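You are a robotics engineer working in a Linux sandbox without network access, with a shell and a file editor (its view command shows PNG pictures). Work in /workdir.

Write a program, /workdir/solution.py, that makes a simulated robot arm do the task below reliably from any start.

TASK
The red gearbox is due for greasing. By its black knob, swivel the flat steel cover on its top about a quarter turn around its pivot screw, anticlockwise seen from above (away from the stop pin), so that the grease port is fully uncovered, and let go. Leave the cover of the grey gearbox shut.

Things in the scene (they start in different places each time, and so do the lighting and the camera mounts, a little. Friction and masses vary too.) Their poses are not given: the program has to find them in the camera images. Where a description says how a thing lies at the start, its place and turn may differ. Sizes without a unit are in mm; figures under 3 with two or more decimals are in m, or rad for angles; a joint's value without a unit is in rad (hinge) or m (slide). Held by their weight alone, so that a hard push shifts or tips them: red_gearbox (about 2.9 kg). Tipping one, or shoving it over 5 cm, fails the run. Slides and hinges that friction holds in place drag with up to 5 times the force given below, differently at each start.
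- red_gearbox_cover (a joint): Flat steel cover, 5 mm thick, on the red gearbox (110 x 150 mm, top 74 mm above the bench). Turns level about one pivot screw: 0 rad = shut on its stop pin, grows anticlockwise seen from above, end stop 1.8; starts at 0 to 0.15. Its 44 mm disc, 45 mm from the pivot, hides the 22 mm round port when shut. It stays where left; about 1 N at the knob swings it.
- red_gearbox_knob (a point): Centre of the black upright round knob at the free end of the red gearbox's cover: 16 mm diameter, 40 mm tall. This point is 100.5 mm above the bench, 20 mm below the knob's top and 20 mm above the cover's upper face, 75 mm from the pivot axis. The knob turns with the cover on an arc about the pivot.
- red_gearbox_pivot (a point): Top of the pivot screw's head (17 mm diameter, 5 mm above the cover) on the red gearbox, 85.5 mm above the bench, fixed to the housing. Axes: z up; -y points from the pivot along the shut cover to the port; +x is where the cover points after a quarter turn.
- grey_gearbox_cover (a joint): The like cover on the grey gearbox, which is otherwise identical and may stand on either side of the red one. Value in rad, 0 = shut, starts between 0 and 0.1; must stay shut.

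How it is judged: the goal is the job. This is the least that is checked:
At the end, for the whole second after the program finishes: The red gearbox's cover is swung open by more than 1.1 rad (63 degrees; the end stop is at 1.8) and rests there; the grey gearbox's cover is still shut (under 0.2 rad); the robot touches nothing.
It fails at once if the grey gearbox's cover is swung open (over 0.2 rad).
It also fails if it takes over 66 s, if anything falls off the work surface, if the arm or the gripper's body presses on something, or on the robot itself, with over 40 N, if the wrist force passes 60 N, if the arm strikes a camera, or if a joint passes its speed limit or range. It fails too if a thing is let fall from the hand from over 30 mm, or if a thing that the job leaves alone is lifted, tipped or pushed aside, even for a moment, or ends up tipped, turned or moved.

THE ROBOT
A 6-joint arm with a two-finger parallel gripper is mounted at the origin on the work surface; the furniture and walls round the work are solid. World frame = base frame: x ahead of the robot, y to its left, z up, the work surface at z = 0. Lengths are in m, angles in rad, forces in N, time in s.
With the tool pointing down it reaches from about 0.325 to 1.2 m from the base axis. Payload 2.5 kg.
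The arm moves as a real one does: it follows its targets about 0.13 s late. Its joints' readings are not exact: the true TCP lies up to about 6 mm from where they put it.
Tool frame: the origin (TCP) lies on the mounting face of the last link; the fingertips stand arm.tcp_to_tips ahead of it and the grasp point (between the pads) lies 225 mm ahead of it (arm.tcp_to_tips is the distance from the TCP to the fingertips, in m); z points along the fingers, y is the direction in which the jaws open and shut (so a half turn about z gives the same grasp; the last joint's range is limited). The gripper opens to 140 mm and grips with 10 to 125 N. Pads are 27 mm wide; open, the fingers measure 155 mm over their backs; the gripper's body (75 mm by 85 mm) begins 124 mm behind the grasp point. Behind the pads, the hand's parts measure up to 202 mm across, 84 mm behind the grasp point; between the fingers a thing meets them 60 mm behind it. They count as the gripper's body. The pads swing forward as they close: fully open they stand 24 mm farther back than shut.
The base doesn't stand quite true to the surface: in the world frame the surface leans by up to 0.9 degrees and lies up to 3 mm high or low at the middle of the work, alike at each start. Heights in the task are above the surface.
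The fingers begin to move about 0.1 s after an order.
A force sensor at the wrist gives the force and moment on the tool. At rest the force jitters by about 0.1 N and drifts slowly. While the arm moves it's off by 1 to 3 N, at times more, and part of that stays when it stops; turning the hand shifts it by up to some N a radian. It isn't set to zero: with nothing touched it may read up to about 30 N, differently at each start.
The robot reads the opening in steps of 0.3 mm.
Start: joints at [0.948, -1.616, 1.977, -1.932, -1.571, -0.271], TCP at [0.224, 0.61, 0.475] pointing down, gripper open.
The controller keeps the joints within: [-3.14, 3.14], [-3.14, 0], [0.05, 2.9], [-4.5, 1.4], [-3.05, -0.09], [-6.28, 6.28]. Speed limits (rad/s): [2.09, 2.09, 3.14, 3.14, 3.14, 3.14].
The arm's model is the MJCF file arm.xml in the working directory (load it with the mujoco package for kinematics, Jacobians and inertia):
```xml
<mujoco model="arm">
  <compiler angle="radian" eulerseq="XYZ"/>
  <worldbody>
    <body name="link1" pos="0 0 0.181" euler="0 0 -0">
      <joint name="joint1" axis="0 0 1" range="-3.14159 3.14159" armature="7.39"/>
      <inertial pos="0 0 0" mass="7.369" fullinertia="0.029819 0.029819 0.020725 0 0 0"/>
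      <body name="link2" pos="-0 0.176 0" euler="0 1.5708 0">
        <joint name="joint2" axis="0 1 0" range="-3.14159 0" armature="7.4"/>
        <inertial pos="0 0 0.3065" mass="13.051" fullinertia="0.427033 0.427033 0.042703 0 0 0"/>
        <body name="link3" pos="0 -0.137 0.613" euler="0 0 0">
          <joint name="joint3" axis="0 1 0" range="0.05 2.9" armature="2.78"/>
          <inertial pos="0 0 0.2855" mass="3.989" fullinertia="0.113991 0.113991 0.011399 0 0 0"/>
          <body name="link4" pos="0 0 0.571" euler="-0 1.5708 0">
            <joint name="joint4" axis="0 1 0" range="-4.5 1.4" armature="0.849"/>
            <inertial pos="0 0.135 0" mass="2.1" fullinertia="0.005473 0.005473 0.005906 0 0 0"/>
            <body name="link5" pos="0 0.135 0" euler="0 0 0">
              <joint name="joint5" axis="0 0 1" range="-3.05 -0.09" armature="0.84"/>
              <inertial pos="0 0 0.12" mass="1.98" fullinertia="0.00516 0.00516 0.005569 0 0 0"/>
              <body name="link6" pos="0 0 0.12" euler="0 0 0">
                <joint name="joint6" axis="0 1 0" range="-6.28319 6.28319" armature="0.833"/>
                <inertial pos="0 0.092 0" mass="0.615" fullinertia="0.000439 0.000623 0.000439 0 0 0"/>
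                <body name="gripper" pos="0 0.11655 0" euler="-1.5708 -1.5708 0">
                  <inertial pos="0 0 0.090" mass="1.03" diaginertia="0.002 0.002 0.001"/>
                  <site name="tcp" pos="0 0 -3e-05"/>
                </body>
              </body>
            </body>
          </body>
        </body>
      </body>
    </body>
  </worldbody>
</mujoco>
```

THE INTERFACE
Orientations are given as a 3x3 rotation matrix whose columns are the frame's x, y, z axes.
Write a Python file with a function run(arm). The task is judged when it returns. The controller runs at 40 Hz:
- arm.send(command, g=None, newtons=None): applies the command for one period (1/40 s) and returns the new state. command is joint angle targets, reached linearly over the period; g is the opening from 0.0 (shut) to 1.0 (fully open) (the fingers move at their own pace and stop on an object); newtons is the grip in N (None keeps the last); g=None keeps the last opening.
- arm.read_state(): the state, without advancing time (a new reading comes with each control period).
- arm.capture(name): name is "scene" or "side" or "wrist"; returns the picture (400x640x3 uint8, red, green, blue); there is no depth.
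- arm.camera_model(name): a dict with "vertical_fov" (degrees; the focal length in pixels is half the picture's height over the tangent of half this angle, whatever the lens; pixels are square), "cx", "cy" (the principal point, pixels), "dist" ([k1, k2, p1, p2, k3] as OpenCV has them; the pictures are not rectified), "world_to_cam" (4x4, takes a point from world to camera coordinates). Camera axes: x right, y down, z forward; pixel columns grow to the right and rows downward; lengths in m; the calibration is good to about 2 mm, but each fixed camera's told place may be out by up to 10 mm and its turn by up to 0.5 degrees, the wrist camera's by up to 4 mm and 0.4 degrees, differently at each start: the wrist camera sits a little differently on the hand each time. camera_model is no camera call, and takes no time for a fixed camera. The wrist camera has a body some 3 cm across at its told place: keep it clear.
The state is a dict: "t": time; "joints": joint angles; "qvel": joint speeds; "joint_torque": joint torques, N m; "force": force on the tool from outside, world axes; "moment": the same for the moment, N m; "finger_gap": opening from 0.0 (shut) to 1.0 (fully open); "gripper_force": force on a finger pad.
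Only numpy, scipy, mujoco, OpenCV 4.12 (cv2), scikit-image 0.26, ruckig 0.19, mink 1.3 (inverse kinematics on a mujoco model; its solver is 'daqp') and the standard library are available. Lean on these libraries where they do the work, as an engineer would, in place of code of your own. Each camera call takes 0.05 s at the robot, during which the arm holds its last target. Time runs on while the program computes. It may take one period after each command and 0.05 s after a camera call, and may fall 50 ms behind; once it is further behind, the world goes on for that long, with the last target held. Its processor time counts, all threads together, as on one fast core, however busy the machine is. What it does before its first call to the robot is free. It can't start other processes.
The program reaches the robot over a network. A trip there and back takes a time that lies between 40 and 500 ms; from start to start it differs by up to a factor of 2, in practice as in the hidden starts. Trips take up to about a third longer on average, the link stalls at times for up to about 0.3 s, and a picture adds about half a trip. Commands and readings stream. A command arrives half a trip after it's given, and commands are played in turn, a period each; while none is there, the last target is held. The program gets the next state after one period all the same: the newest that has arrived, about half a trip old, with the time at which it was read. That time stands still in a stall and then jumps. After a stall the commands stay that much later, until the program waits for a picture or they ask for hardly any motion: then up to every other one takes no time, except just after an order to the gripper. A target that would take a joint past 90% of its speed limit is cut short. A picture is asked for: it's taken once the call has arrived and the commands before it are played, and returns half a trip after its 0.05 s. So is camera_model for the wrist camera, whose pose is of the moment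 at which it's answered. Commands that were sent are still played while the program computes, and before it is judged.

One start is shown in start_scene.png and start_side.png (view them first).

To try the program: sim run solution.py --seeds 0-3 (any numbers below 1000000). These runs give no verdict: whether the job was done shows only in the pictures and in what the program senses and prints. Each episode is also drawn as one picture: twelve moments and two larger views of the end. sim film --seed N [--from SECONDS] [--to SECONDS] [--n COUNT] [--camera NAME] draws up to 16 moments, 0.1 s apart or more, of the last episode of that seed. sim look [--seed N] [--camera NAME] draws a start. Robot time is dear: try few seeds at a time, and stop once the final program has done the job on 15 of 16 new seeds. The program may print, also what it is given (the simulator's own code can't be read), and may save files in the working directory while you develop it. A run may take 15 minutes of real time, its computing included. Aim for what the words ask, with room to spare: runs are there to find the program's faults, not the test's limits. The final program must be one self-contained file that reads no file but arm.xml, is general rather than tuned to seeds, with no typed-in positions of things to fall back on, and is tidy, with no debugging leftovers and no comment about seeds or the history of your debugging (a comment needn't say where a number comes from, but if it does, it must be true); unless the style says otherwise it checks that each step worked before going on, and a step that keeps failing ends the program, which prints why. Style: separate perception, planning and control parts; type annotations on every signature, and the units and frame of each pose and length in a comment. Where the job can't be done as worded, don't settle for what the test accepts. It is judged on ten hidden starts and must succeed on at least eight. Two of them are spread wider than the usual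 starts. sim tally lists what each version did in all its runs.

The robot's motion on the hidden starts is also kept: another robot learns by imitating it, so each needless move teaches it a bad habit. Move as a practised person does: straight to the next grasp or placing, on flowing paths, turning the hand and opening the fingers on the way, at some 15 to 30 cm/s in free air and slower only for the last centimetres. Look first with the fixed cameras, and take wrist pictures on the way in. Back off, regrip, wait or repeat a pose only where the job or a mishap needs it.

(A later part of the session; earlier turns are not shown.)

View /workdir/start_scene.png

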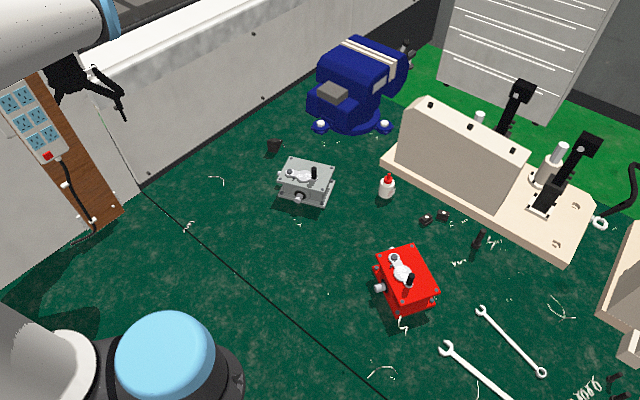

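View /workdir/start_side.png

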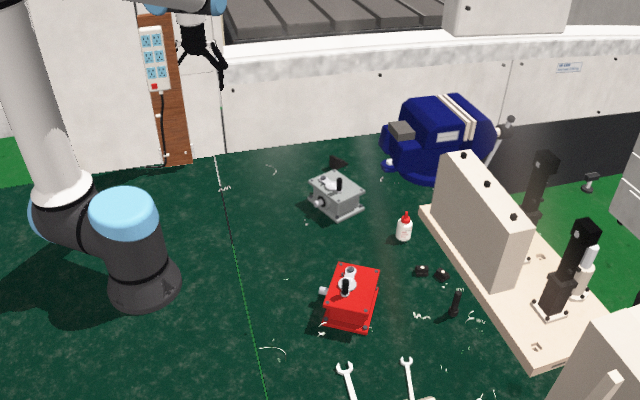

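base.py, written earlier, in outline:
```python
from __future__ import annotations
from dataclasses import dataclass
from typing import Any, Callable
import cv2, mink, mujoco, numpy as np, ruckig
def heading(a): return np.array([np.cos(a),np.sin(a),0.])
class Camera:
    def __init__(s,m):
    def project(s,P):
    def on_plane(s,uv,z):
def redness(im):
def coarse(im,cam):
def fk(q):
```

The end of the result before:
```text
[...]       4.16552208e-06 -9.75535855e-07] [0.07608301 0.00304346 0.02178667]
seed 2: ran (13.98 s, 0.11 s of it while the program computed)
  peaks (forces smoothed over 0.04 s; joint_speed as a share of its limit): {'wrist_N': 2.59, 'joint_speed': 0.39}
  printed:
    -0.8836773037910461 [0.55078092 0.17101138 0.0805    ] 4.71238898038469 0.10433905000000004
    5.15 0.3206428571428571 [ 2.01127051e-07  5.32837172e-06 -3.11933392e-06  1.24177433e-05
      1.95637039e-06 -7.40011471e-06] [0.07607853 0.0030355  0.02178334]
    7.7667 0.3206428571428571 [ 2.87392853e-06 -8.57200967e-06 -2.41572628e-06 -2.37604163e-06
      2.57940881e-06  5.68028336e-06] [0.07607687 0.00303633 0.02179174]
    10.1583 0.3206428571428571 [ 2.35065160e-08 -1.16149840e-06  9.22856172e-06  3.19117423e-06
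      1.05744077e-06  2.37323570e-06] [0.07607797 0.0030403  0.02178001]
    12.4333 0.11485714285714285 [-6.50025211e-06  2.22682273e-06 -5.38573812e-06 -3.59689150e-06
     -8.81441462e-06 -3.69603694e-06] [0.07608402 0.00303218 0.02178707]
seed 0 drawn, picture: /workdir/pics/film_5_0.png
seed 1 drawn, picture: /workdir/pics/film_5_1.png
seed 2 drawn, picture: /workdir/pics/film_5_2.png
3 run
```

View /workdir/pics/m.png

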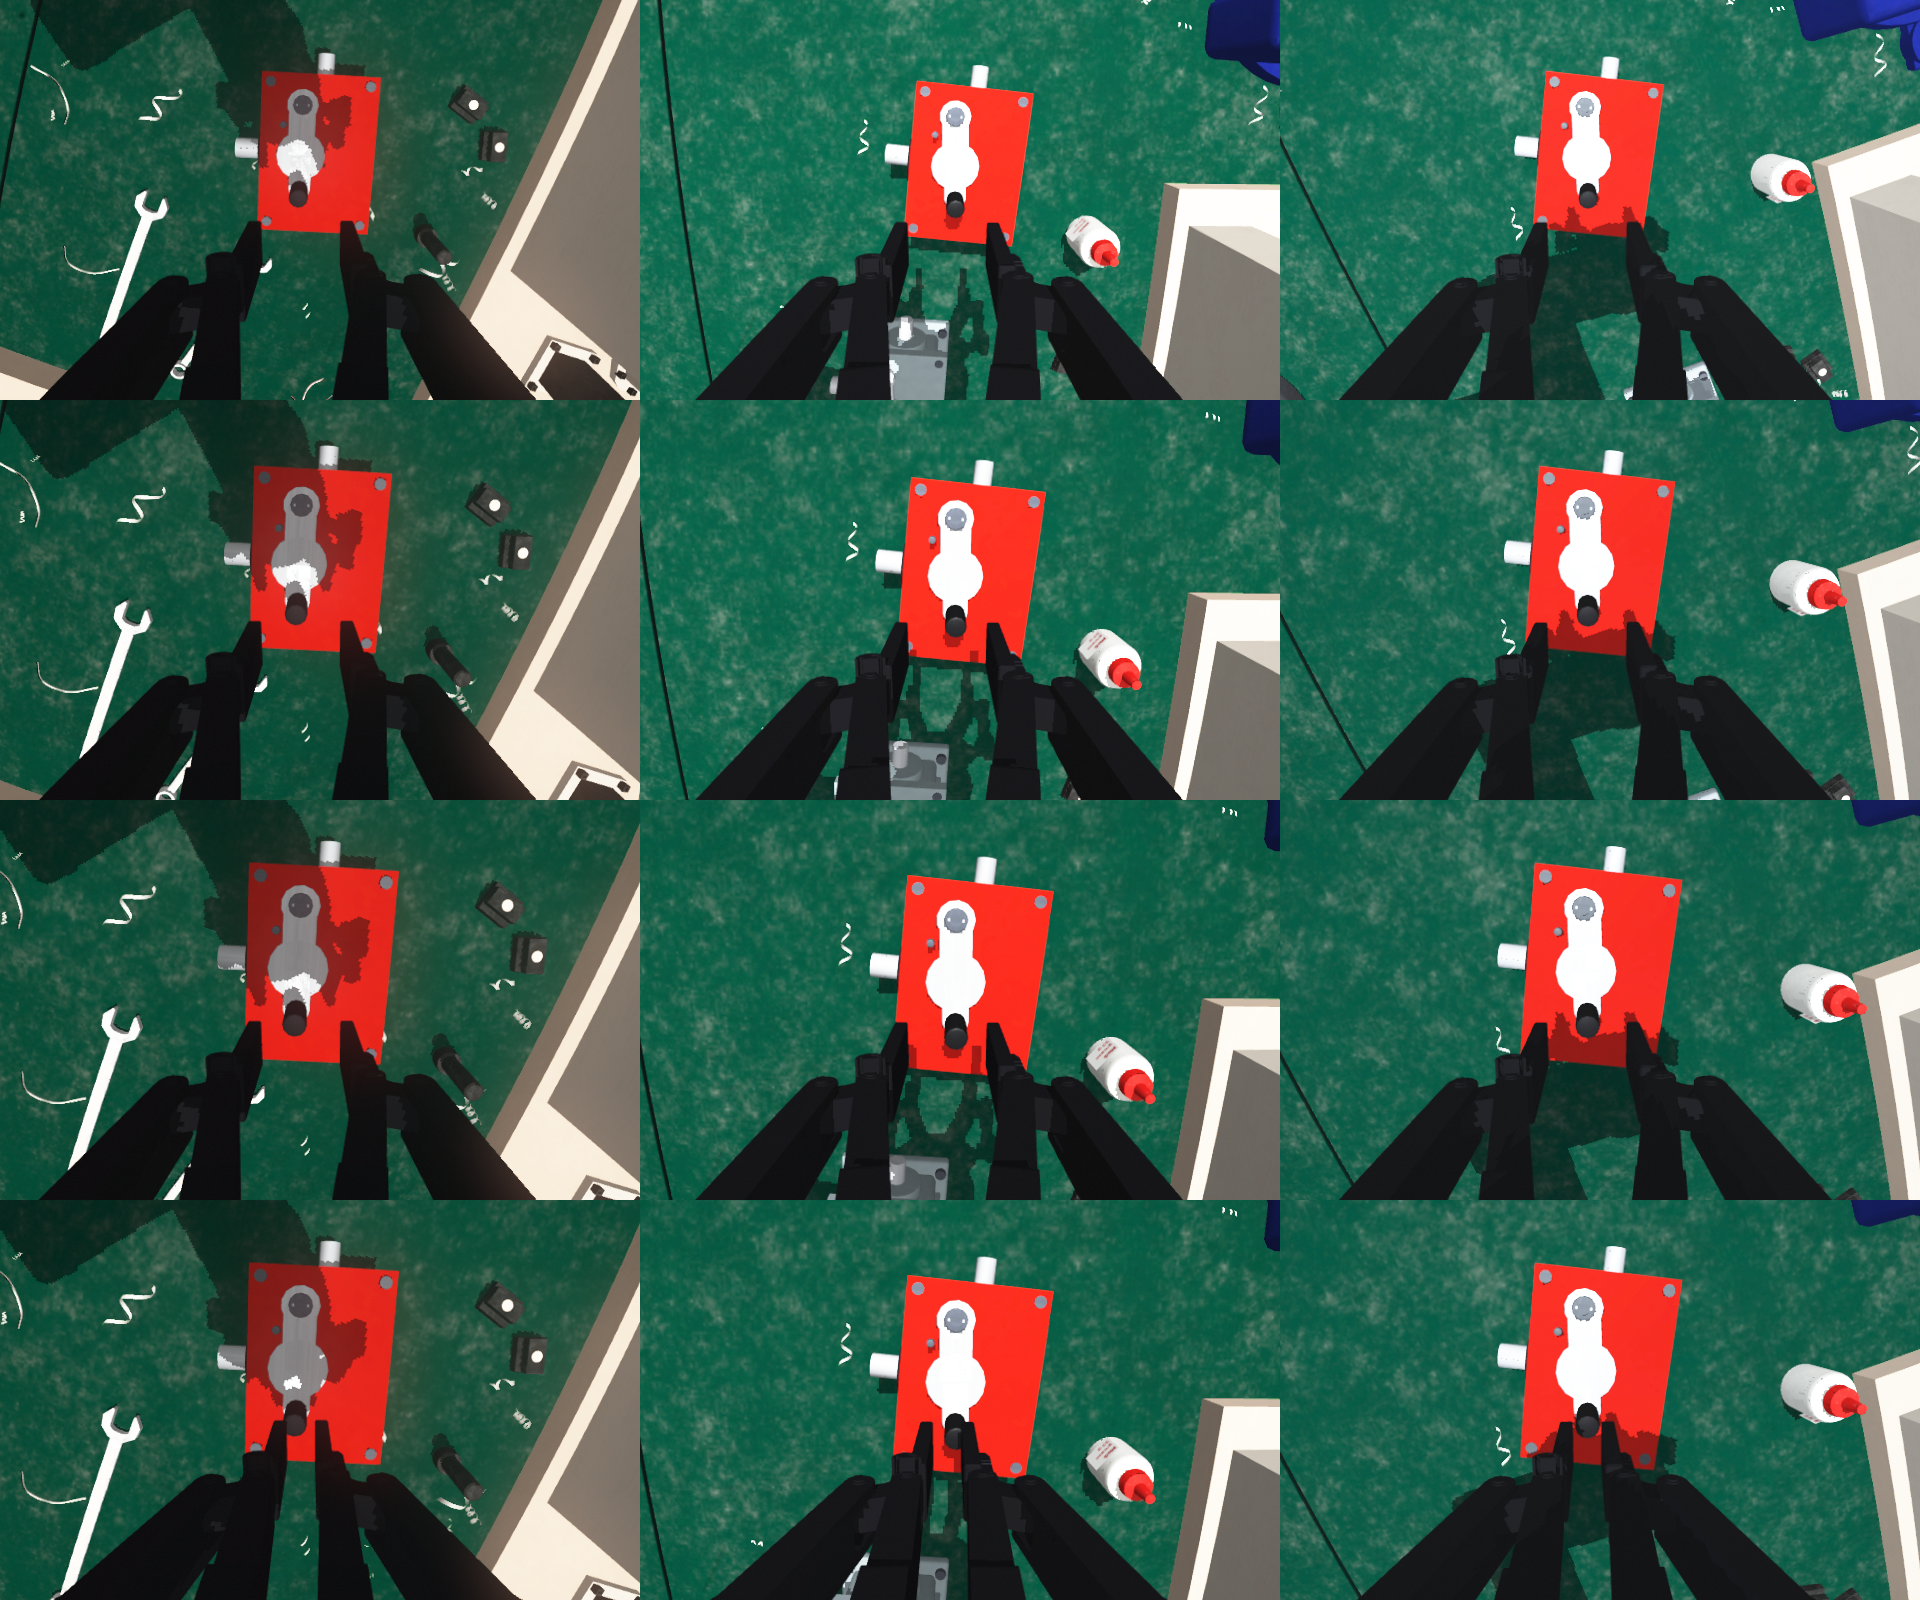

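```bash
cd /workdir; python - <<'E'
from base import *
import glob,pickle
O=[pickle.load(open(f,'rb')) for f in sorted(glob.glob('d/p2*'))]
r=[];z=[]
for o in O:
    im,m,s=o[2];P,a=o['coarse'];c=Camera(m)
    X,Y=np.meshgrid(np.arange(-.05,.08,.0002),np.arange(.04,-.13,-.0002))
    G=P+X[...,None]*heading(a+np.pi/2)-Y[...,None]*heading(a)
    r.append(cv2.remap(im,c.project(G).astype('f4'),None,cv2.INTER_CUBIC))
    im,m,s=o[1];c=Camera(m);T=fk(s['joints'])
    Z=cv2.resize((255*(im[170:290,240:370]/255.)**.6).astype('u1'),None,fx=5,fy=5,interpolation=cv2.INTER_NEAREST)
    for sy in(-1,1):
      for sx in (-1,1):
        for d in (0,.02,.04):
          uv=c.project((T@[sx*.0135,sy*s['finger_gap']*.07,.2439-.002-d,1])[:3]);cv2.circle(Z,tuple(((uv-[240,170]+.5)*5).astype(int).tolist()),3,(255,255,0),-1)
    z.append(Z)
cv2.imwrite('pics/m.png',np.vstack([np.hstack(r),np.hstack(z)])[...,::-1])
E
```

View /workdir/pics/m.png

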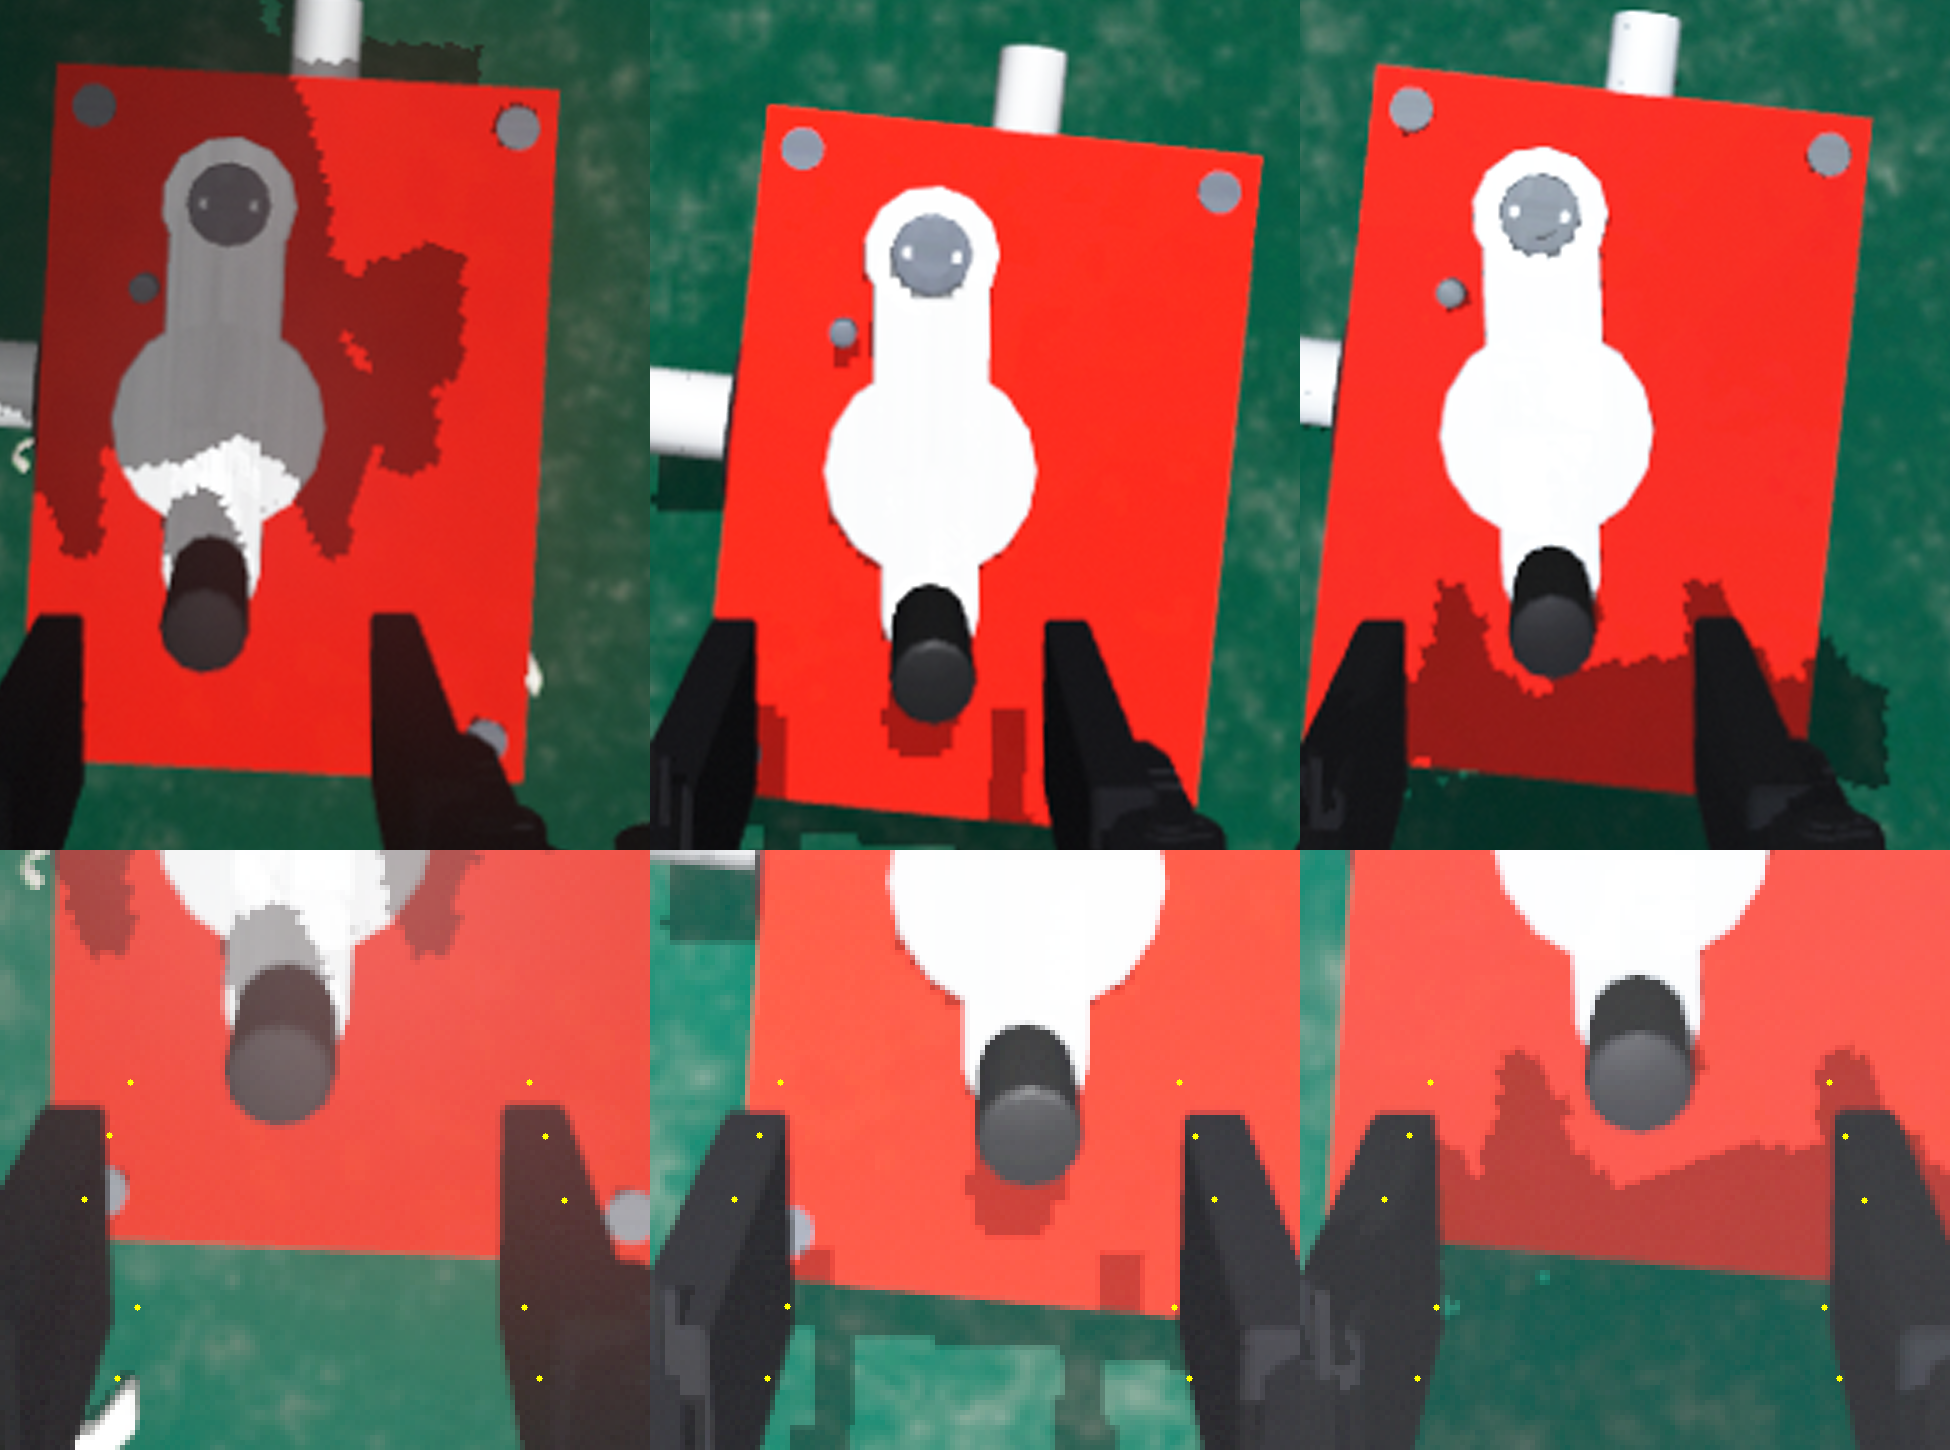

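```bash
cd /workdir; cat > dims.py <<'E'
from base import *
import glob,pickle
from skimage.measure import find_contours
from scipy.optimize import least_squares
np.set_printoptions(precision=2,suppress=True,linewidth=170)
O=[pickle.load(open(f,'rb')) for f in sorted(glob.glob('d/p2*'))]
def loc(P,p,a):
    d=(P[:,0]-p[0])+1j*(P[:,1]-p[1]);return d*np.exp(-1j*a)
def box(w,x0,x1,y0,y1): return np.max([x0-w.real,w.real-x1,y0-w.imag,w.imag-y1],0)
def res(x,c,uv):
    p=x[:3];w=loc(c.on_plane(uv,p[2]),p,x[3]);t=loc(c.on_plane(uv,p[2]+.04),p,x[3]);l=loc(c.on_plane(uv,p[2]-.0065),p,x[4])
    cov=np.min([abs(w)-x[5],abs(w-.045)-.022,box(w,0,.045,-x[6],x[6]),box(w,.045,.075,-x[7],x[7]),abs(w-.075)-x[7]],0)
    s=np.clip(((.075-w)/(t-w)).real,0,1);k=abs(w+s*(t-w)-.075)-.008
    return np.max([box(l,*x[8:12]),-cov,-k],0)*1e3
for o in O:
  for i in range(4):
    im,m,s=o[i];P,a=o['coarse'];c=Camera(m)
    f=im.astype('f4');r=np.clip((f[...,0]-f[...,1:].max(-1))/(f[...,0]+60),0,1)
    uv=np.vstack(find_contours(r,.33))[:,::-1];uv=uv[abs(loc(c.on_plane(uv,.08),P,a)-.045)<.11]
    x=np.r_[P,a,a-.07,.014,.012,.01,-.027,.117,-.036,.068]
    x[:5]=least_squares(lambda y:res(np.r_[y,x[5:]],c,uv),x[:5],loss='cauchy',f_scale=3,x_scale='jac').x
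    for fs in(1,.4): x=least_squares(res,x,args=(c,uv),loss='cauchy',f_scale=fs,x_scale='jac').x
    print(x[:3]*1e3,np.degrees(x[3:5]),x[5:]*1e3,(abs(res(x,c,uv))<.7).mean())
E
python dims.py
```

```text
[ 536.39 -202.78   70.62] [287.17 286.95] [ 14.06  12.38  10.11 -27.92 119.01 -37.97  68.32] 0.7834507042253521
[ 536.43 -202.64   71.41] [287.18 286.95] [ 14.01  12.34  10.1  -27.9  118.9  -37.96  68.19] 0.7720644666155027
[ 536.38 -202.61   71.51] [287.18 286.99] [ 14.02  12.29  10.1  -27.94 118.95 -37.98  68.2 ] 0.755174875089222
[ 536.36 -202.53   72.26] [287.09 286.95] [ 13.96  12.25  10.09 -27.84 118.62 -37.92  68.07] 0.7182246133154001
[557.47 159.95  69.52] [269.69 264.07] [ 14.04  12.21  10.18 -27.63 118.77 -37.96  68.04] 0.7504440497335702
[557.2  159.82  68.63] [269.76 264.08] [ 14.05  12.17  10.2  -27.83 119.06 -38.04  68.27] 0.7642466822794691
[557.13 159.69  68.33] [269.71 264.09] [ 14.04  12.25  10.19 -27.97 119.17 -38.14  68.3 ] 0.7570093457943925
[557.07 159.78  69.45] [269.83 264.11] [ 13.97  12.2   10.22 -27.83 118.63 -37.97  68.09] 0.7121107266435986
[574.32 229.08  71.32] [251.89 243.83] [ 13.99  12.26  10.27 -27.61 118.14 -37.8   67.85] 0.7903970452446907
[574.59 228.95  70.47] [251.86 243.85] [ 13.96  12.26  10.15 -27.77 118.53 -37.98  67.89] 0.760552570990023
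[574.64 228.88  70.12] [251.89 243.84] [ 13.98  12.25  10.21 -27.85 118.71 -38.06  67.99] 0.7432525951557093
[574.64 228.9   70.48] [251.88 243.83] [ 13.96  12.24  10.18 -27.79 118.45 -38.02  67.92] 0.6873025900189513
```

```bash
cd /workdir; cat > solution.py <<'E'
"""Swivel the red gearbox's grease-port cover a quarter turn open by its knob.

A fixed camera finds the cover roughly. A wrist picture from just above the knob
measures it relative to the fingertips. The hand pinches the knob, turns with it
about the pivot, lets go and rises, and a last wrist picture checks the opening.

Lengths are in m, angles in rad, forces in N and times in s. "World" is the robot's
base frame; a "heading" is an angle about world z, anticlockwise from world x.
"""
from typing import Any, Callable, NamedTuple, Optional

import cv2
import mink
import mujoco
import numpy as np
import ruckig
from scipy.ndimage import map_coordinates
from scipy.optimize import least_squares
from skimage.measure import find_contours

Array = np.ndarray

# Cover, m. Cover frame: origin on the pivot axis in the upper face, x to the knob, z up.
COVER_HEIGHT = 0.0805  # upper face above the bench
HUB_RADIUS = 0.014
NECK_HALF_WIDTH = 0.012
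DISC_X, DISC_RADIUS = 0.045, 0.022
TAB_HALF_WIDTH = 0.010
KNOB_X, KNOB_RADIUS, KNOB_HEIGHT = 0.075, 0.008, 0.040
# Lid (the housing's red top), m, in the frame of the shut cover.
LID_X, LID_Y, LID_Z = (-0.028, 0.118), (-0.038, 0.068), -0.0065
PORT_RADIUS = 0.011
# Openings of the cover, rad from shut.
GOAL_OPENING, GOOD_OPENING, END_STOP = np.pi / 2, 1.4, 1.8

# Gripper, m.
FULL_GAP = 0.140
READY_GAP = 0.040
PAD_HALF_WIDTH, PAD_THICKNESS = 0.0135, 0.007
READY_TIP_SETBACK = 0.002  # along tool z, of the tips at READY_GAP from the shut tips
GRIP_FORCE = 10.0  # N

# Motion.
PERIOD = 1 / 40  # s
HOVER_Z, GRASP_Z = KNOB_HEIGHT + 0.030, 0.015  # fingertips above the cover, m
BASE_CLEARANCE = 0.45  # least distance of a transfer's midpoint from the base axis, m
TRAVEL_SPEED, RISE_SPEED, CAREFUL_SPEED = 0.30, 0.18, 0.10  # m/s
ACCELERATION, JERK = 0.6, 3.0  # m/s^2, m/s^3
TURN_SPEED = 1.4  # rad/s
FORCE_LIMIT = 25.0  # change of wrist force that stops a move, N
ATTEMPTS = 3


class StepFailed(Exception):
    """A step did not have the effect it should have."""


class Cover(NamedTuple):
    pivot: Array  # origin of the cover frame: world, m
    heading: float  # from pivot to knob, rad
    opening: float = 0.0  # rad from shut


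class Hand(NamedTuple):
    """Pose of the hand, pointing straight down."""
    tips: Array  # point between the shut fingertips: world, m
    heading: float  # of tool x, which points to the wrist camera's side, rad


def direction(heading: float) -> Array:
    """Level unit vector (world) of a heading (rad)."""
    return np.array([np.cos(heading), np.sin(heading), 0.0])


def unwrap(angle: float, near: float) -> float:
    """The angle (rad) plus the whole turns that bring it closest to `near` (rad)."""
    return near + (angle - near + np.pi) % (2 * np.pi) - np.pi


# ------------------------------------------------------------------ Perception

class View:
    """An RGB picture with its lens model and camera pose (4x4 camera to world, m)."""

    def __init__(self, image: Array, model: dict[str, Any], pose: Array) -> None:
        focal = image.shape[0] / 2 / np.tan(np.radians(model["vertical_fov"]) / 2)
        self.image = image.astype(np.float32)
        self.matrix = np.array([[focal, 0, model["cx"]], [0, focal, model["cy"]], [0, 0, 1]])
        self.distortion = np.asarray(model["dist"], float)
        self.rotation, self.eye = pose[:3, :3], pose[:3, 3]

    def project(self, points: Array) -> Array:
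        """Pixels (..., 2) of world points (..., 3; m)."""
        local = (points.reshape(-1, 3) - self.eye) @ self.rotation
        pixels, _ = cv2.projectPoints(local, np.zeros(3), np.zeros(3), self.matrix, self.distortion)
        return pixels.reshape(*points.shape[:-1], 2)

    def rays(self, pixels: Array) -> Array:
        """World directions (n, 3) of the sight lines through pixels (n, 2)."""
        flat = cv2.undistortPoints(pixels.reshape(-1, 1, 2).astype(float), self.matrix, self.distortion)
        return np.c_[flat[:, 0], np.ones(len(flat))] @ self.rotation.T

    def at_height(self, rays: Array, z: float) -> Array:
        """World points (n, 3; m) where sight lines cross the world height z (m)."""
        return self.eye + rays * (z - self.eye[2]) / rays[:, 2:]


def redness(image: Array) -> Array:
    """Per pixel: 0 for grey or green, 0.5 to 0.7 for red paint in shade or light."""
    return np.maximum(image[..., 0] - np.maximum(image[..., 1], image[..., 2]), 0) / (image[..., 0] + 60)


def find_red_housing(view: View) -> Array:
    """Middle of the largest red patch, taken at the cover's height: world, m."""
    red, green, blue = cv2.split(view.image)
    brownish = green - blue > 0.15 * red
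    mask = (redness(view.image) > 0.35) & ~brownish
    count, _, stats, centres = cv2.connectedComponentsWithStats(mask.astype(np.uint8))
    areas = stats[1:, cv2.CC_STAT_AREA]  # pixels
    if count < 2 or areas.max() < 300:
        raise StepFailed("no red gearbox in the picture")
    return view.at_height(view.rays(centres[1 + areas.argmax()]), COVER_HEIGHT)[0]


def draw_cover(heading: float, lean: Array, cell: float) -> Array:
    """Plan of the cover, centred on its disc, in the channels red, steel and black.

    `lean` (world, m) is how far the knob's top seems to lie from its foot, `cell` a pixel's size (m).
    """
    half, margin = round(0.08 / cell), round(0.012 / cell)  # pixels
    plan = np.zeros((2 * half + 1, 2 * half + 1, 3), np.float32)
    foot = direction(heading) * (KNOB_X - DISC_X)
    points = np.array([-direction(heading) * DISC_X, foot, foot + lean])
    pivot_px, foot_px, top_px = np.round(points[:, :2] / cell + half).astype(int).tolist()
    for grow, channel in ((margin, (1, 0, 0)), (0, (0, 1, 0))):
        cv2.line(plan, pivot_px, foot_px, channel, round(2 * NECK_HALF_WIDTH / cell) + 2 * grow)
        cv2.circle(plan, (half, half), round(DISC_RADIUS / cell) + grow, channel, cv2.FILLED)
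    cv2.line(plan, foot_px, top_px, (0, 0, 1), round(2 * KNOB_RADIUS / cell))
    return plan


def match_cover(view: View, near: Array, headings: Array) -> Cover:
    """Rough pivot and heading of a cover on red paint near a point (world, m), among headings (rad)."""
    cell = 0.002  # m
    x, y = np.meshgrid(*2 * [np.arange(-0.15, 0.15, cell)])
    grid = near + np.dstack([x, y, np.zeros_like(x)])  # world, m
    plan = cv2.remap(view.image, view.project(grid).astype(np.float32), None, cv2.INTER_LINEAR)
    red = np.clip(redness(plan) / 0.5, 0, 1)
    light = np.clip((plan.min(axis=2) - 40) / 80, 0, 1)
    classes = np.dstack([red, (1 - red) * light, (1 - red) * (1 - light)])
    sight = near - view.eye
    lean = sight * KNOB_HEIGHT / (-sight[2] - KNOB_HEIGHT)
    best, best_score = None, 0.6
    for heading in headings:
        template = draw_cover(heading, lean, cell)
        scores = cv2.matchTemplate(classes, template / template.sum(), cv2.TM_CCORR)
        _, score, _, (column, row) = cv2.minMaxLoc(scores)
        if score > best_score:
            disc = grid[row + len(template) // 2, column + len(template) // 2]
            best, best_score = Cover(disc - direction(heading) * DISC_X, float(heading)), score
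    if best is None:
        raise StepFailed("no cover to be seen on the red gearbox")
    return best


def box_distance(points: Array, x: tuple[float, float], y: tuple[float, float]) -> Array:
    """How far (m) points x + iy lie outside a rectangle with these bounds (m); negative inside."""
    return np.max([x[0] - points.real, points.real - x[1], y[0] - points.imag, points.imag - y[1]], axis=0)


def outline_distances(view: View, rays: Array, cover: Cover) -> tuple[Array, Array]:
    """How far (m) sight lines pass outside the cover with its knob, and outside the lid."""
    def crossing(z: float, heading: float) -> Array:
        """Crossings x + iy (m, from the pivot, x along the heading) at z (m) above the cover."""
        offset = view.at_height(rays, cover.pivot[2] + z) - cover.pivot
        return (offset[:, 0] + 1j * offset[:, 1]) * np.exp(-1j * heading)

    low, high = crossing(0.0, cover.heading), crossing(KNOB_HEIGHT, cover.heading)
    nearest_to_knob = low + (high - low) * np.clip(((KNOB_X - low) / (high - low)).real, 0, 1)
    to_cover = np.min([
        abs(low) - HUB_RADIUS,
        box_distance(low, (0.0, DISC_X), (-NECK_HALF_WIDTH, NECK_HALF_WIDTH)),
        abs(low - DISC_X) - DISC_RADIUS,
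        abs(low - np.clip(low.real, DISC_X, KNOB_X)) - TAB_HALF_WIDTH,
        abs(nearest_to_knob - KNOB_X) - KNOB_RADIUS], axis=0)
    return to_cover, box_distance(crossing(LID_Z, cover.heading - cover.opening), LID_X, LID_Y)


def fit_cover(view: View, rough: Cover) -> Cover:
    """Exact pivot, heading and opening: the outlines of cover and lid fitted to the red paint's edges."""
    pixels = np.vstack(find_contours(redness(view.image), 0.3))[:, ::-1]
    rays = view.rays(pixels)
    rays = rays[np.linalg.norm(view.at_height(rays, rough.pivot[2]) - rough.pivot, axis=1) < 0.15]

    def misfit(guess: Array) -> Array:
        """Edge errors in mm for a pivot (world, m), heading and opening (rad)."""
        to_cover, to_lid = outline_distances(view, rays, Cover(guess[:3], *guess[3:]))
        return 1000 * np.maximum(-to_cover, to_lid)

    starts = [np.r_[rough.pivot, rough.heading, opening] for opening in np.arange(-0.1, END_STOP + 0.15, 0.1)]
    best = starts[int(np.argmin([np.minimum(abs(misfit(start)), 8).sum() for start in starts]))]
    for tolerance in (2.5, 0.5):  # mm
        best = least_squares(misfit, best, loss="cauchy", f_scale=tolerance, x_scale=[1, 1, 3, 15, 15],
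                             ftol=1e-5, max_nfev=40).x
    cover = Cover(best[:3], *best[3:])
    support = [np.sum(abs(distance) < 0.001) for distance in outline_distances(view, rays, cover)]
    if min(support) < 200 or abs(cover.pivot[2] - COVER_HEIGHT) > 0.022:
        raise StepFailed("the outlines of cover and lid do not fit the wrist picture")
    return cover


def find_mount_error(view: View, tool: Array, tcp_to_tips: float) -> Array:
    """Shift of the wrist camera (tool frame, m) that puts the fingertips where the picture shows them.

    `tool` is the TCP's pose (4x4 tool to world, m), `tcp_to_tips` is in m, the fingers stand at READY_GAP.
    """
    tip_z = tcp_to_tips - READY_TIP_SETBACK
    edges, normals = [], []  # tool frame: points (m) on each tip's front and inner edge, outward normals
    for side in (-1, 1):
        for share in np.linspace(0.2, 0.8, 4):
            edges += [(PAD_HALF_WIDTH, side * (READY_GAP / 2 + share * PAD_THICKNESS), tip_z),
                      (PAD_HALF_WIDTH * (1 - share), side * READY_GAP / 2, tip_z)]
            normals += [(1, 0, 0), (0, -side, 0)]
    x, y = np.meshgrid(*2 * [np.linspace(-0.009, 0.009, 61)])
    shifts = np.c_[x.ravel(), y.ravel()]  # tool x and y, m
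    brightness = cv2.GaussianBlur(np.log(view.image.max(axis=2) + 10), (0, 0), 0.8)

    def sample(points: Array) -> Array:
        """Log brightness (points, shifts) at tool-frame points (m), linearised in the camera's shift."""
        world = points @ tool[:3, :3].T + tool[:3, 3]
        pixels = view.project(world)[:, None]
        slopes = (view.project(world[:, None] - 0.001 * tool[:3, :2].T) - pixels) / 0.001
        moved = pixels + shifts @ slopes
        return map_coordinates(brightness, [moved[..., 1], moved[..., 0]], order=1)

    across = 0.0007 * np.array(normals)  # m
    contrast = (sample(np.array(edges) + across) - sample(np.array(edges) - across)).clip(0)
    scores = np.sqrt(contrast).mean(axis=0)
    if scores.max() < 0.45:
        raise StepFailed("the fingertips cannot be made out in the wrist picture")
    return np.r_[shifts[scores.argmax()], 0.0]


# -------------------------------------------------------------------- Planning

def over_knob(cover: Cover, z: float, near_heading: float) -> Hand:
    """Tips z (m) above the cover on the knob's axis, jaws across the cover, camera over the pivot."""
    tips = cover.pivot + direction(cover.heading) * KNOB_X + [0.0, 0.0, z]
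    return Hand(tips, unwrap(cover.heading + np.pi, near_heading))


def time_path(path: Callable[[float], Hand], speed: float) -> list[Hand]:
    """A pose per period along path(0..1), jerk-limited from rest to rest, at up to `speed` (m/s)."""
    poses = [path(share) for share in np.linspace(0, 1, 20)]
    length = max(np.linalg.norm(np.diff([pose.tips for pose in poses], axis=0), axis=1).sum(),
                 abs(poses[-1].heading - poses[0].heading) * speed / TURN_SPEED, 1e-4)  # m
    request, profile = ruckig.InputParameter(1), ruckig.Trajectory(1)
    request.current_position, request.target_position = [0.0], [length]
    request.max_velocity, request.max_acceleration, request.max_jerk = [speed], [ACCELERATION], [JERK]
    ruckig.Ruckig(1).calculate(request, profile)
    times = np.linspace(0, profile.duration, int(np.ceil(profile.duration / PERIOD)) + 1)[1:]
    return [path(profile.at_time(t)[0][0] / length) for t in times]


def plan_curve(start: Hand, control: Array, end: Hand, speed: float) -> list[Hand]:
    """Bezier curve of the tips with one control point (world, m), turning on the way; speed in m/s."""
    def path(s: float) -> Hand:
        tips = (1 - s) ** 2 * start.tips + 2 * s * (1 - s) * control + s ** 2 * end.tips
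        return Hand(tips, start.heading + s * (end.heading - start.heading))

    return time_path(path, speed)


def plan_transfer(start: Hand, cover: Cover) -> list[Hand]:
    """To just above the knob: straight, but bowed outward where the base is close."""
    end = over_knob(cover, HOVER_Z, start.heading - GOAL_OPENING / 2)
    middle = (start.tips + end.tips) / 2
    bow = max(BASE_CLEARANCE - np.hypot(*middle[:2]), 0.0)  # m
    return plan_curve(start, middle + 2 * bow * direction(np.arctan2(middle[1], middle[0])), end, TRAVEL_SPEED)


def plan_descent(start: Hand, cover: Cover) -> list[Hand]:
    """Down round the knob, lining up with it early."""
    end = over_knob(cover, GRASP_Z, start.heading)
    return plan_curve(start, np.r_[end.tips[:2], (start.tips[2] + end.tips[2]) / 2], end, CAREFUL_SPEED)


def plan_swing(start: Hand, cover: Cover) -> list[Hand]:
    """Along the knob's arc to the goal opening, the hand turning with the cover."""
    def path(s: float) -> Hand:
        turn = s * (GOAL_OPENING - cover.opening)
        return over_knob(Cover(cover.pivot, cover.heading + turn), GRASP_Z, start.heading + turn)

    return time_path(path, CAREFUL_SPEED)


def plan_rise(start: Hand, cover: Cover) -> list[Hand]:
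    """Straight up until the tips are clear of the knob."""
    end = Hand(np.r_[start.tips[:2], cover.pivot[2] + HOVER_Z], start.heading)
    return plan_curve(start, (start.tips + end.tips) / 2, end, RISE_SPEED)


class Kinematics:
    """Converts between joint angles (rad) and poses; `tcp_to_tips` is in m along tool z."""

    def __init__(self, tcp_to_tips: float) -> None:
        self.tcp_to_tips = tcp_to_tips
        self.configuration = mink.Configuration(mujoco.MjModel.from_xml_path("arm.xml"))
        self.task = mink.FrameTask("tcp", "site", position_cost=1.0, orientation_cost=1.0)

    def tool(self, joints: Array) -> Array:
        """Pose of the TCP: 4x4 tool to world, m."""
        self.configuration.update(joints)
        return self.configuration.get_transform_frame_to_world("tcp", "site").as_matrix()

    def hand(self, joints: Array) -> Hand:
        tool = self.tool(joints)
        return Hand(tool[:3, 3] + tool[:3, 2] * self.tcp_to_tips, float(np.arctan2(tool[1, 0], tool[0, 0])))

    def joints(self, hand: Hand, near: Array) -> Array:
        """Joint angles for a hand pose, close to the joint angles `near`."""
        tool = np.eye(4)
        tool[:3, :3] = np.c_[direction(hand.heading), direction(hand.heading - np.pi / 2), [0, 0, -1]]
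        tool[:3, 3] = hand.tips + [0.0, 0.0, self.tcp_to_tips]
        self.task.set_target(mink.SE3.from_matrix(tool))
        self.configuration.update(near)
        for _ in range(10):
            step = mink.solve_ik(self.configuration, [self.task], 1.0, "daqp", 1e-9)
            self.configuration.integrate_inplace(step, 1.0)
            if np.linalg.norm(self.task.compute_error(self.configuration)) < 1e-5:
                return self.configuration.q.copy()
        raise StepFailed(f"the hand cannot reach {np.round(hand.tips, 3)}")


# --------------------------------------------------------------------- Control

class Robot:
    """Streams planned poses, works the gripper and takes pictures."""

    def __init__(self, arm: Any) -> None:
        self.arm = arm
        self.kinematics = Kinematics(arm.tcp_to_tips)
        self.target = np.array(arm.read_state()["joints"])  # last commanded joint angles, rad
        self.hand = self.kinematics.hand(self.target)  # last commanded pose
        self.wrist_model = arm.camera_model("wrist")
        # Pose of the wrist camera: 4x4 camera to tool, m.
        self.mount = np.linalg.inv(self.wrist_model["world_to_cam"] @ self.kinematics.tool(self.target))

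    def follow(self, poses: list[Hand], gap: Optional[float] = None) -> None:
        """Play the poses while the fingers go to `gap` (m); stop if the hand meets resistance."""
        rest_force = np.array(self.arm.read_state()["force"])  # world, N
        for hand in poses:
            self.target, self.hand = self.kinematics.joints(hand, self.target), hand
            state = self.arm.send(self.target, None if gap is None else gap / FULL_GAP)
            force = np.linalg.norm(state["force"] - rest_force)
            if force > FORCE_LIMIT:
                raise StepFailed(f"the hand met a force of {force:.0f} N")

    def grip_knob(self) -> None:
        """Close the fingers and check that they hold something as thick as the knob."""
        for _ in range(round(3.0 / PERIOD)):
            state = self.arm.send(self.target, 0.0, GRIP_FORCE)
            excess = state["finger_gap"] * FULL_GAP - 2 * KNOB_RADIUS  # m
            if excess < -0.005:
                break
            if excess < 0.003 and state["gripper_force"] > GRIP_FORCE / 2:
                return
        raise StepFailed("the fingers did not close on the knob")

    def release(self) -> None:
        """Open the fingers and check that they have left the knob."""
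        for _ in range(round(3.0 / PERIOD)):
            state = self.arm.send(self.target, READY_GAP / FULL_GAP)
            if state["finger_gap"] * FULL_GAP > 2 * KNOB_RADIUS + 0.004:
                return
        raise StepFailed("the fingers did not open")

    def fixed_view(self, name: str) -> View:
        model = self.arm.camera_model(name)
        return View(self.arm.capture(name), model, np.linalg.inv(model["world_to_cam"]))

    def wrist_view(self, calibrate: bool) -> View:
        """Wrist picture once the arm has caught up; `calibrate` corrects the mount by the fingertips."""
        for _ in range(round(0.15 / PERIOD)):
            self.arm.send(self.target)
        image = self.arm.capture("wrist")
        tool = self.kinematics.tool(self.arm.read_state()["joints"])
        if calibrate:
            view = View(image, self.wrist_model, tool @ self.mount)
            self.mount[:3, 3] += find_mount_error(view, tool, self.arm.tcp_to_tips)
        return View(image, self.wrist_model, tool @ self.mount)


# ------------------------------------------------------------------------ Task

def locate_cover(robot: Robot) -> Cover:
    """Rough pose of the red gearbox's cover, from the first fixed camera that shows it."""
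    for name in ("scene", "side"):
        try:
            view = robot.fixed_view(name)
            return match_cover(view, find_red_housing(view), np.radians(np.arange(0, 360, 10)))
        except StepFailed as failure:
            print(f"{name} camera: {failure}")
    raise StepFailed("neither fixed camera shows the red gearbox's cover")


def measure_cover(robot: Robot, expected: Cover, calibrate: bool = False) -> Cover:
    """Exact pose of the cover, at whatever opening, from the wrist camera above it."""
    headings = expected.heading - expected.opening + np.arange(-0.45, END_STOP + 0.1, 0.15)
    for _ in range(ATTEMPTS):
        try:
            view = robot.wrist_view(calibrate)
            return fit_cover(view, match_cover(view, expected.pivot, headings))
        except StepFailed as failure:
            print(f"wrist camera: {failure}")
    raise StepFailed("the wrist camera cannot measure the cover")


def swing_cover(robot: Robot, cover: Cover) -> None:
    """Take the knob, swing it open, let go and rise; a mishap skips to letting go."""
    try:
        robot.follow(plan_descent(robot.hand, cover))
        robot.grip_knob()
        robot.follow(plan_swing(robot.hand, cover))
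    except StepFailed as failure:
        print(f"Letting go: {failure}")
    robot.release()
    robot.follow(plan_rise(robot.hand, cover))


def open_cover(robot: Robot) -> Cover:
    """Do the job and return the cover as last measured."""
    rough = locate_cover(robot)
    robot.follow(plan_transfer(robot.hand, rough), READY_GAP)
    cover = measure_cover(robot, rough, calibrate=True)
    for _ in range(ATTEMPTS):
        swing_cover(robot, cover)
        cover = measure_cover(robot, cover)
        if cover.opening > GOOD_OPENING:
            return cover
        print(f"The cover is only {cover.opening:.2f} rad open.")
        robot.follow(plan_transfer(robot.hand, cover))
    raise StepFailed(f"the cover is not open after {ATTEMPTS} attempts")


def run(arm: Any) -> None:
    try:
        cover = open_cover(Robot(arm))
        print(f"Done: the cover stands {np.degrees(cover.opening):.0f} degrees open.")
    except StepFailed as failure:
        print(f"Stopped: {failure}.")
E
cat > tail.py <<'E'

import pickle
_run=run;_fit=fit_cover;_fm=find_mount_error;LOG={'s':[],'v':[],'c':[],'fixed':[]}
def fit_cover(view,rough):
    LOG['v'].append((view.image.astype('u1'),view.rotation,view.eye,tuple(rough)))
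    c=_fit(view,rough);LOG['c'].append(tuple(c));print('fit',np.round(c.pivot*1e3,1),'shut',round(np.degrees(c.heading-c.opening),2),'open',round(c.opening,3),'n',len(LOG['s']));return c
def find_mount_error(*a):
    r=_fm(*a);print('mount',np.round(r*1e3,1));return r
class Spy:
    def __init__(s,a):s.a=a
    def __getattr__(s,n):return getattr(s.a,n)
    def send(s,q,g=None,n=None):
        st=s.a.send(q,g,n);LOG['s'].append((q,g,st));return st
    def capture(s,n):
        im=s.a.capture(n)
        if n!='wrist':LOG['fixed'].append((im,s.a.camera_model(n)))
        else: st=s.a.read_state();print('pic t',st['t'],'lag',np.abs(st['joints']-LOG['s'][-1][0]).max().round(5))
        return im
def run(arm):
    try:_run(Spy(arm))
    finally:
        n=f"d/r_{int(LOG['fixed'][0][0].sum())}.pkl";print(n);pickle.dump(LOG,open(n,'wb'))
E
python - <<'E'
import solution as S,pickle,glob,numpy as np,time
np.set_printoptions(precision=4,suppress=True)
k=S.Kinematics(.2439);S.READY_GAP=.0448
for f in sorted(glob.glob('d/p2*')):
    o=pickle.load(open(f,'rb'));im,m,_=o['scene'];v=S.View(im,m,np.linalg.inv(m['world_to_cam']))
    r=S.match_cover(v,S.find_red_housing(v),np.radians(np.arange(0,360,10)));print(r)
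    for i in range(3):
        im,m,s=o[i];v=S.View(im,m,np.linalg.inv(m['world_to_cam']));t=time.process_time()
        print(S.find_mount_error(v,k.tool(s['joints']),.2439),S.fit_cover(v,S.match_cover(v,r.pivot,r.heading+np.arange(-.45,1.9,.15))),time.process_time()-t)
E
```

```text
Cover(pivot=array([ 0.5405, -0.2003,  0.0805]), heading=5.061454830783556, opening=0.0)
[0.0027 0.003  0.    ] Cover(pivot=array([ 0.5365, -0.2029,  0.0727]), heading=np.float64(5.0107257635723785), opening=np.float64(0.002535085639008836)) 0.064127885
[0.0027 0.003  0.    ] Cover(pivot=array([ 0.5365, -0.2028,  0.0727]), heading=np.float64(5.011220991565412), opening=np.float64(0.003225460730391017)) 0.06436053500000005
[0.0027 0.003  0.    ] Cover(pivot=array([ 0.5365, -0.2027,  0.0727]), heading=np.float64(5.011494119096552), opening=np.float64(0.002791498662743148)) 0.06605438499999994
Cover(pivot=array([0.551 , 0.1711, 0.0805]), heading=4.71238898038469, opening=0.0)
[ 0.0036 -0.0006  0.    ] Cover(pivot=array([0.5574, 0.1597, 0.0704]), heading=np.float64(4.7075762373471), opening=np.float64(0.09891100133816691)) 0.06311235400000004
[ 0.0036 -0.0006  0.    ] Cover(pivot=array([0.5572, 0.1597, 0.0702]), heading=np.float64(4.708205606405099), opening=np.float64(0.09955077080635846)) 0.06776302599999995
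[ 0.0036 -0.0006  0.    ] Cover(pivot=array([0.5571, 0.1596, 0.0702]), heading=np.float64(4.707964520172872), opening=np.float64(0.09921752770045424)) 0.06656182600000005
Cover(pivot=array([0.5778, 0.2306, 0.0805]), heading=4.363323129985824, opening=0.0)
[ 0.0033 -0.0006  0.    ] Cover(pivot=array([0.5742, 0.2288, 0.0708]), heading=np.float64(4.396296143347909), opening=np.float64(0.14088952162176235)) 0.063222004
[ 0.0036 -0.0006  0.    ] Cover(pivot=array([0.5745, 0.2288, 0.0708]), heading=np.float64(4.39700000863933), opening=np.float64(0.14157377070754928)) 0.06422038500000005
[ 0.0036 -0.0006  0.    ] Cover(pivot=array([0.5745, 0.2287, 0.0708]), heading=np.float64(4.397461179559463), opening=np.float64(0.14210927640075663)) 0.06478493499999982
```

```bash
cd /workdir; cat solution.py tail.py > dev.py; sim run dev.py --seeds 3-5
cat > plot.py <<'E'
import pickle,sys,glob,os,numpy as np,cv2,solution as S
k=S.Kinematics(.2439);rows=[]
for f in sorted(glob.glob('d/r_*'),key=os.path.getmtime)[-int(sys.argv[1]):]:
    L=pickle.load(open(f,'rb'));st=[s[2] for s in L['s']];t=np.array([s['t'] for s in st]);F=np.array([s['force'] for s in st])
    H=[k.hand(s['joints']) for s in st];i0=np.argmax(np.diff(t)>.4)+1;F=F-F[i0]
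    r=np.array([[f_@S.direction(h.heading),f_@S.direction(h.heading-np.pi/2),f_[2],s['gripper_force'],s['finger_gap']*140/2,h.tips[2]*100] for f_,h,s in zip(F,H,st)])
    P=np.full((400,640,3),255,'u1');X=(t-t[i0]+1)/(t[-1]-t[i0]+1)*640
    for v in range(-20,21,5):cv2.line(P,(0,200-v*9),(640,200-v*9),(220,)*3);cv2.putText(P,str(v),(0,200-v*9),0,.4,(0,0,0))
    for j,c in enumerate([(255,0,0),(0,160,0),(0,0,255),(200,0,200),(0,0,0),(230,160,0)]):cv2.polylines(P,[np.c_[X,200-9*r[:,j]].astype('i4')],False,c)
    cv2.putText(P,f+' T=%.1f'%t[-1],(60,390),0,.5,(0,0,0))
    rows.append(np.hstack([P,L['v'][0][0][:,130:490],L['v'][-1][0][:,100:490]]))
cv2.imwrite('pics/m.png',np.vstack(rows)[...,::-1])
E
python plot.py 3
```

View /workdir/pics/m.png

```text
seed 3: ran (13.37 s, 0.27 s of it while the program computed)
  peaks (forces smoothed over 0.04 s; joint_speed as a share of its limit): {'wrist_N': 6.12, 'joint_speed': 0.36}
  printed:
    pic t 5.6833 lag 3e-05
    mount [1.2 0.3 0. ]
    fit [506.1 -93.2  72.9] shut 270.0 open 0.018 n 146
    pic t 11.7583 lag 1e-05
    fit [504.6 -92.6  74. ] shut 270.87 open 1.541 n 347
    Done: the cover stands 88 degrees open.
    d/r_74363692.pkl
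seed 4: ran (12.56 s, 0.27 s of it while the program computed)
  peaks (forces smoothed over 0.04 s; joint_speed as a share of its limit): {'wrist_N': 6.53, 'joint_speed': 0.39}
  printed:
    pic t 4.8 lag 1e-05
    mount [-0.9  0.3  0. ]
    fit [471.9 227.   67.4] shut 253.32 open 0.083 n 103
    pic t 10.9333 lag 3e-05
    fit [471.2 228.9  68.9] shut 255.34 open 1.507 n 310
    Done: the cover stands 86 degrees open.
    d/r_76899110.pkl
seed 5: ran (12.24 s, 0.28 s of it while the program computed)
  peaks (forces smoothed over 0.04 s; joint_speed as a share of its limit): {'wrist_N': 5.29, 'joint_speed': 0.37}
  printed:
    pic t 5.275 lag 7e-05
    mount [-2.4 -0.9  0. ]
    fit [ 485.5 -102.4   70.3] shut 244.0 open 0.15 n 145
    pic t 10.7083 lag 3e-05
    fit [ 484.8 -100.8   71.5] shut 244.29 open 1.542 n 332
    Done: the cover stands 88 degrees open.
    d/r_74724879.pkl
seed 3 drawn, picture: /workdir/pics/film_8_3.png
seed 4 drawn, picture: /workdir/pics/film_8_4.png
seed 5 drawn, picture: /workdir/pics/film_8_5.png
3 run
```

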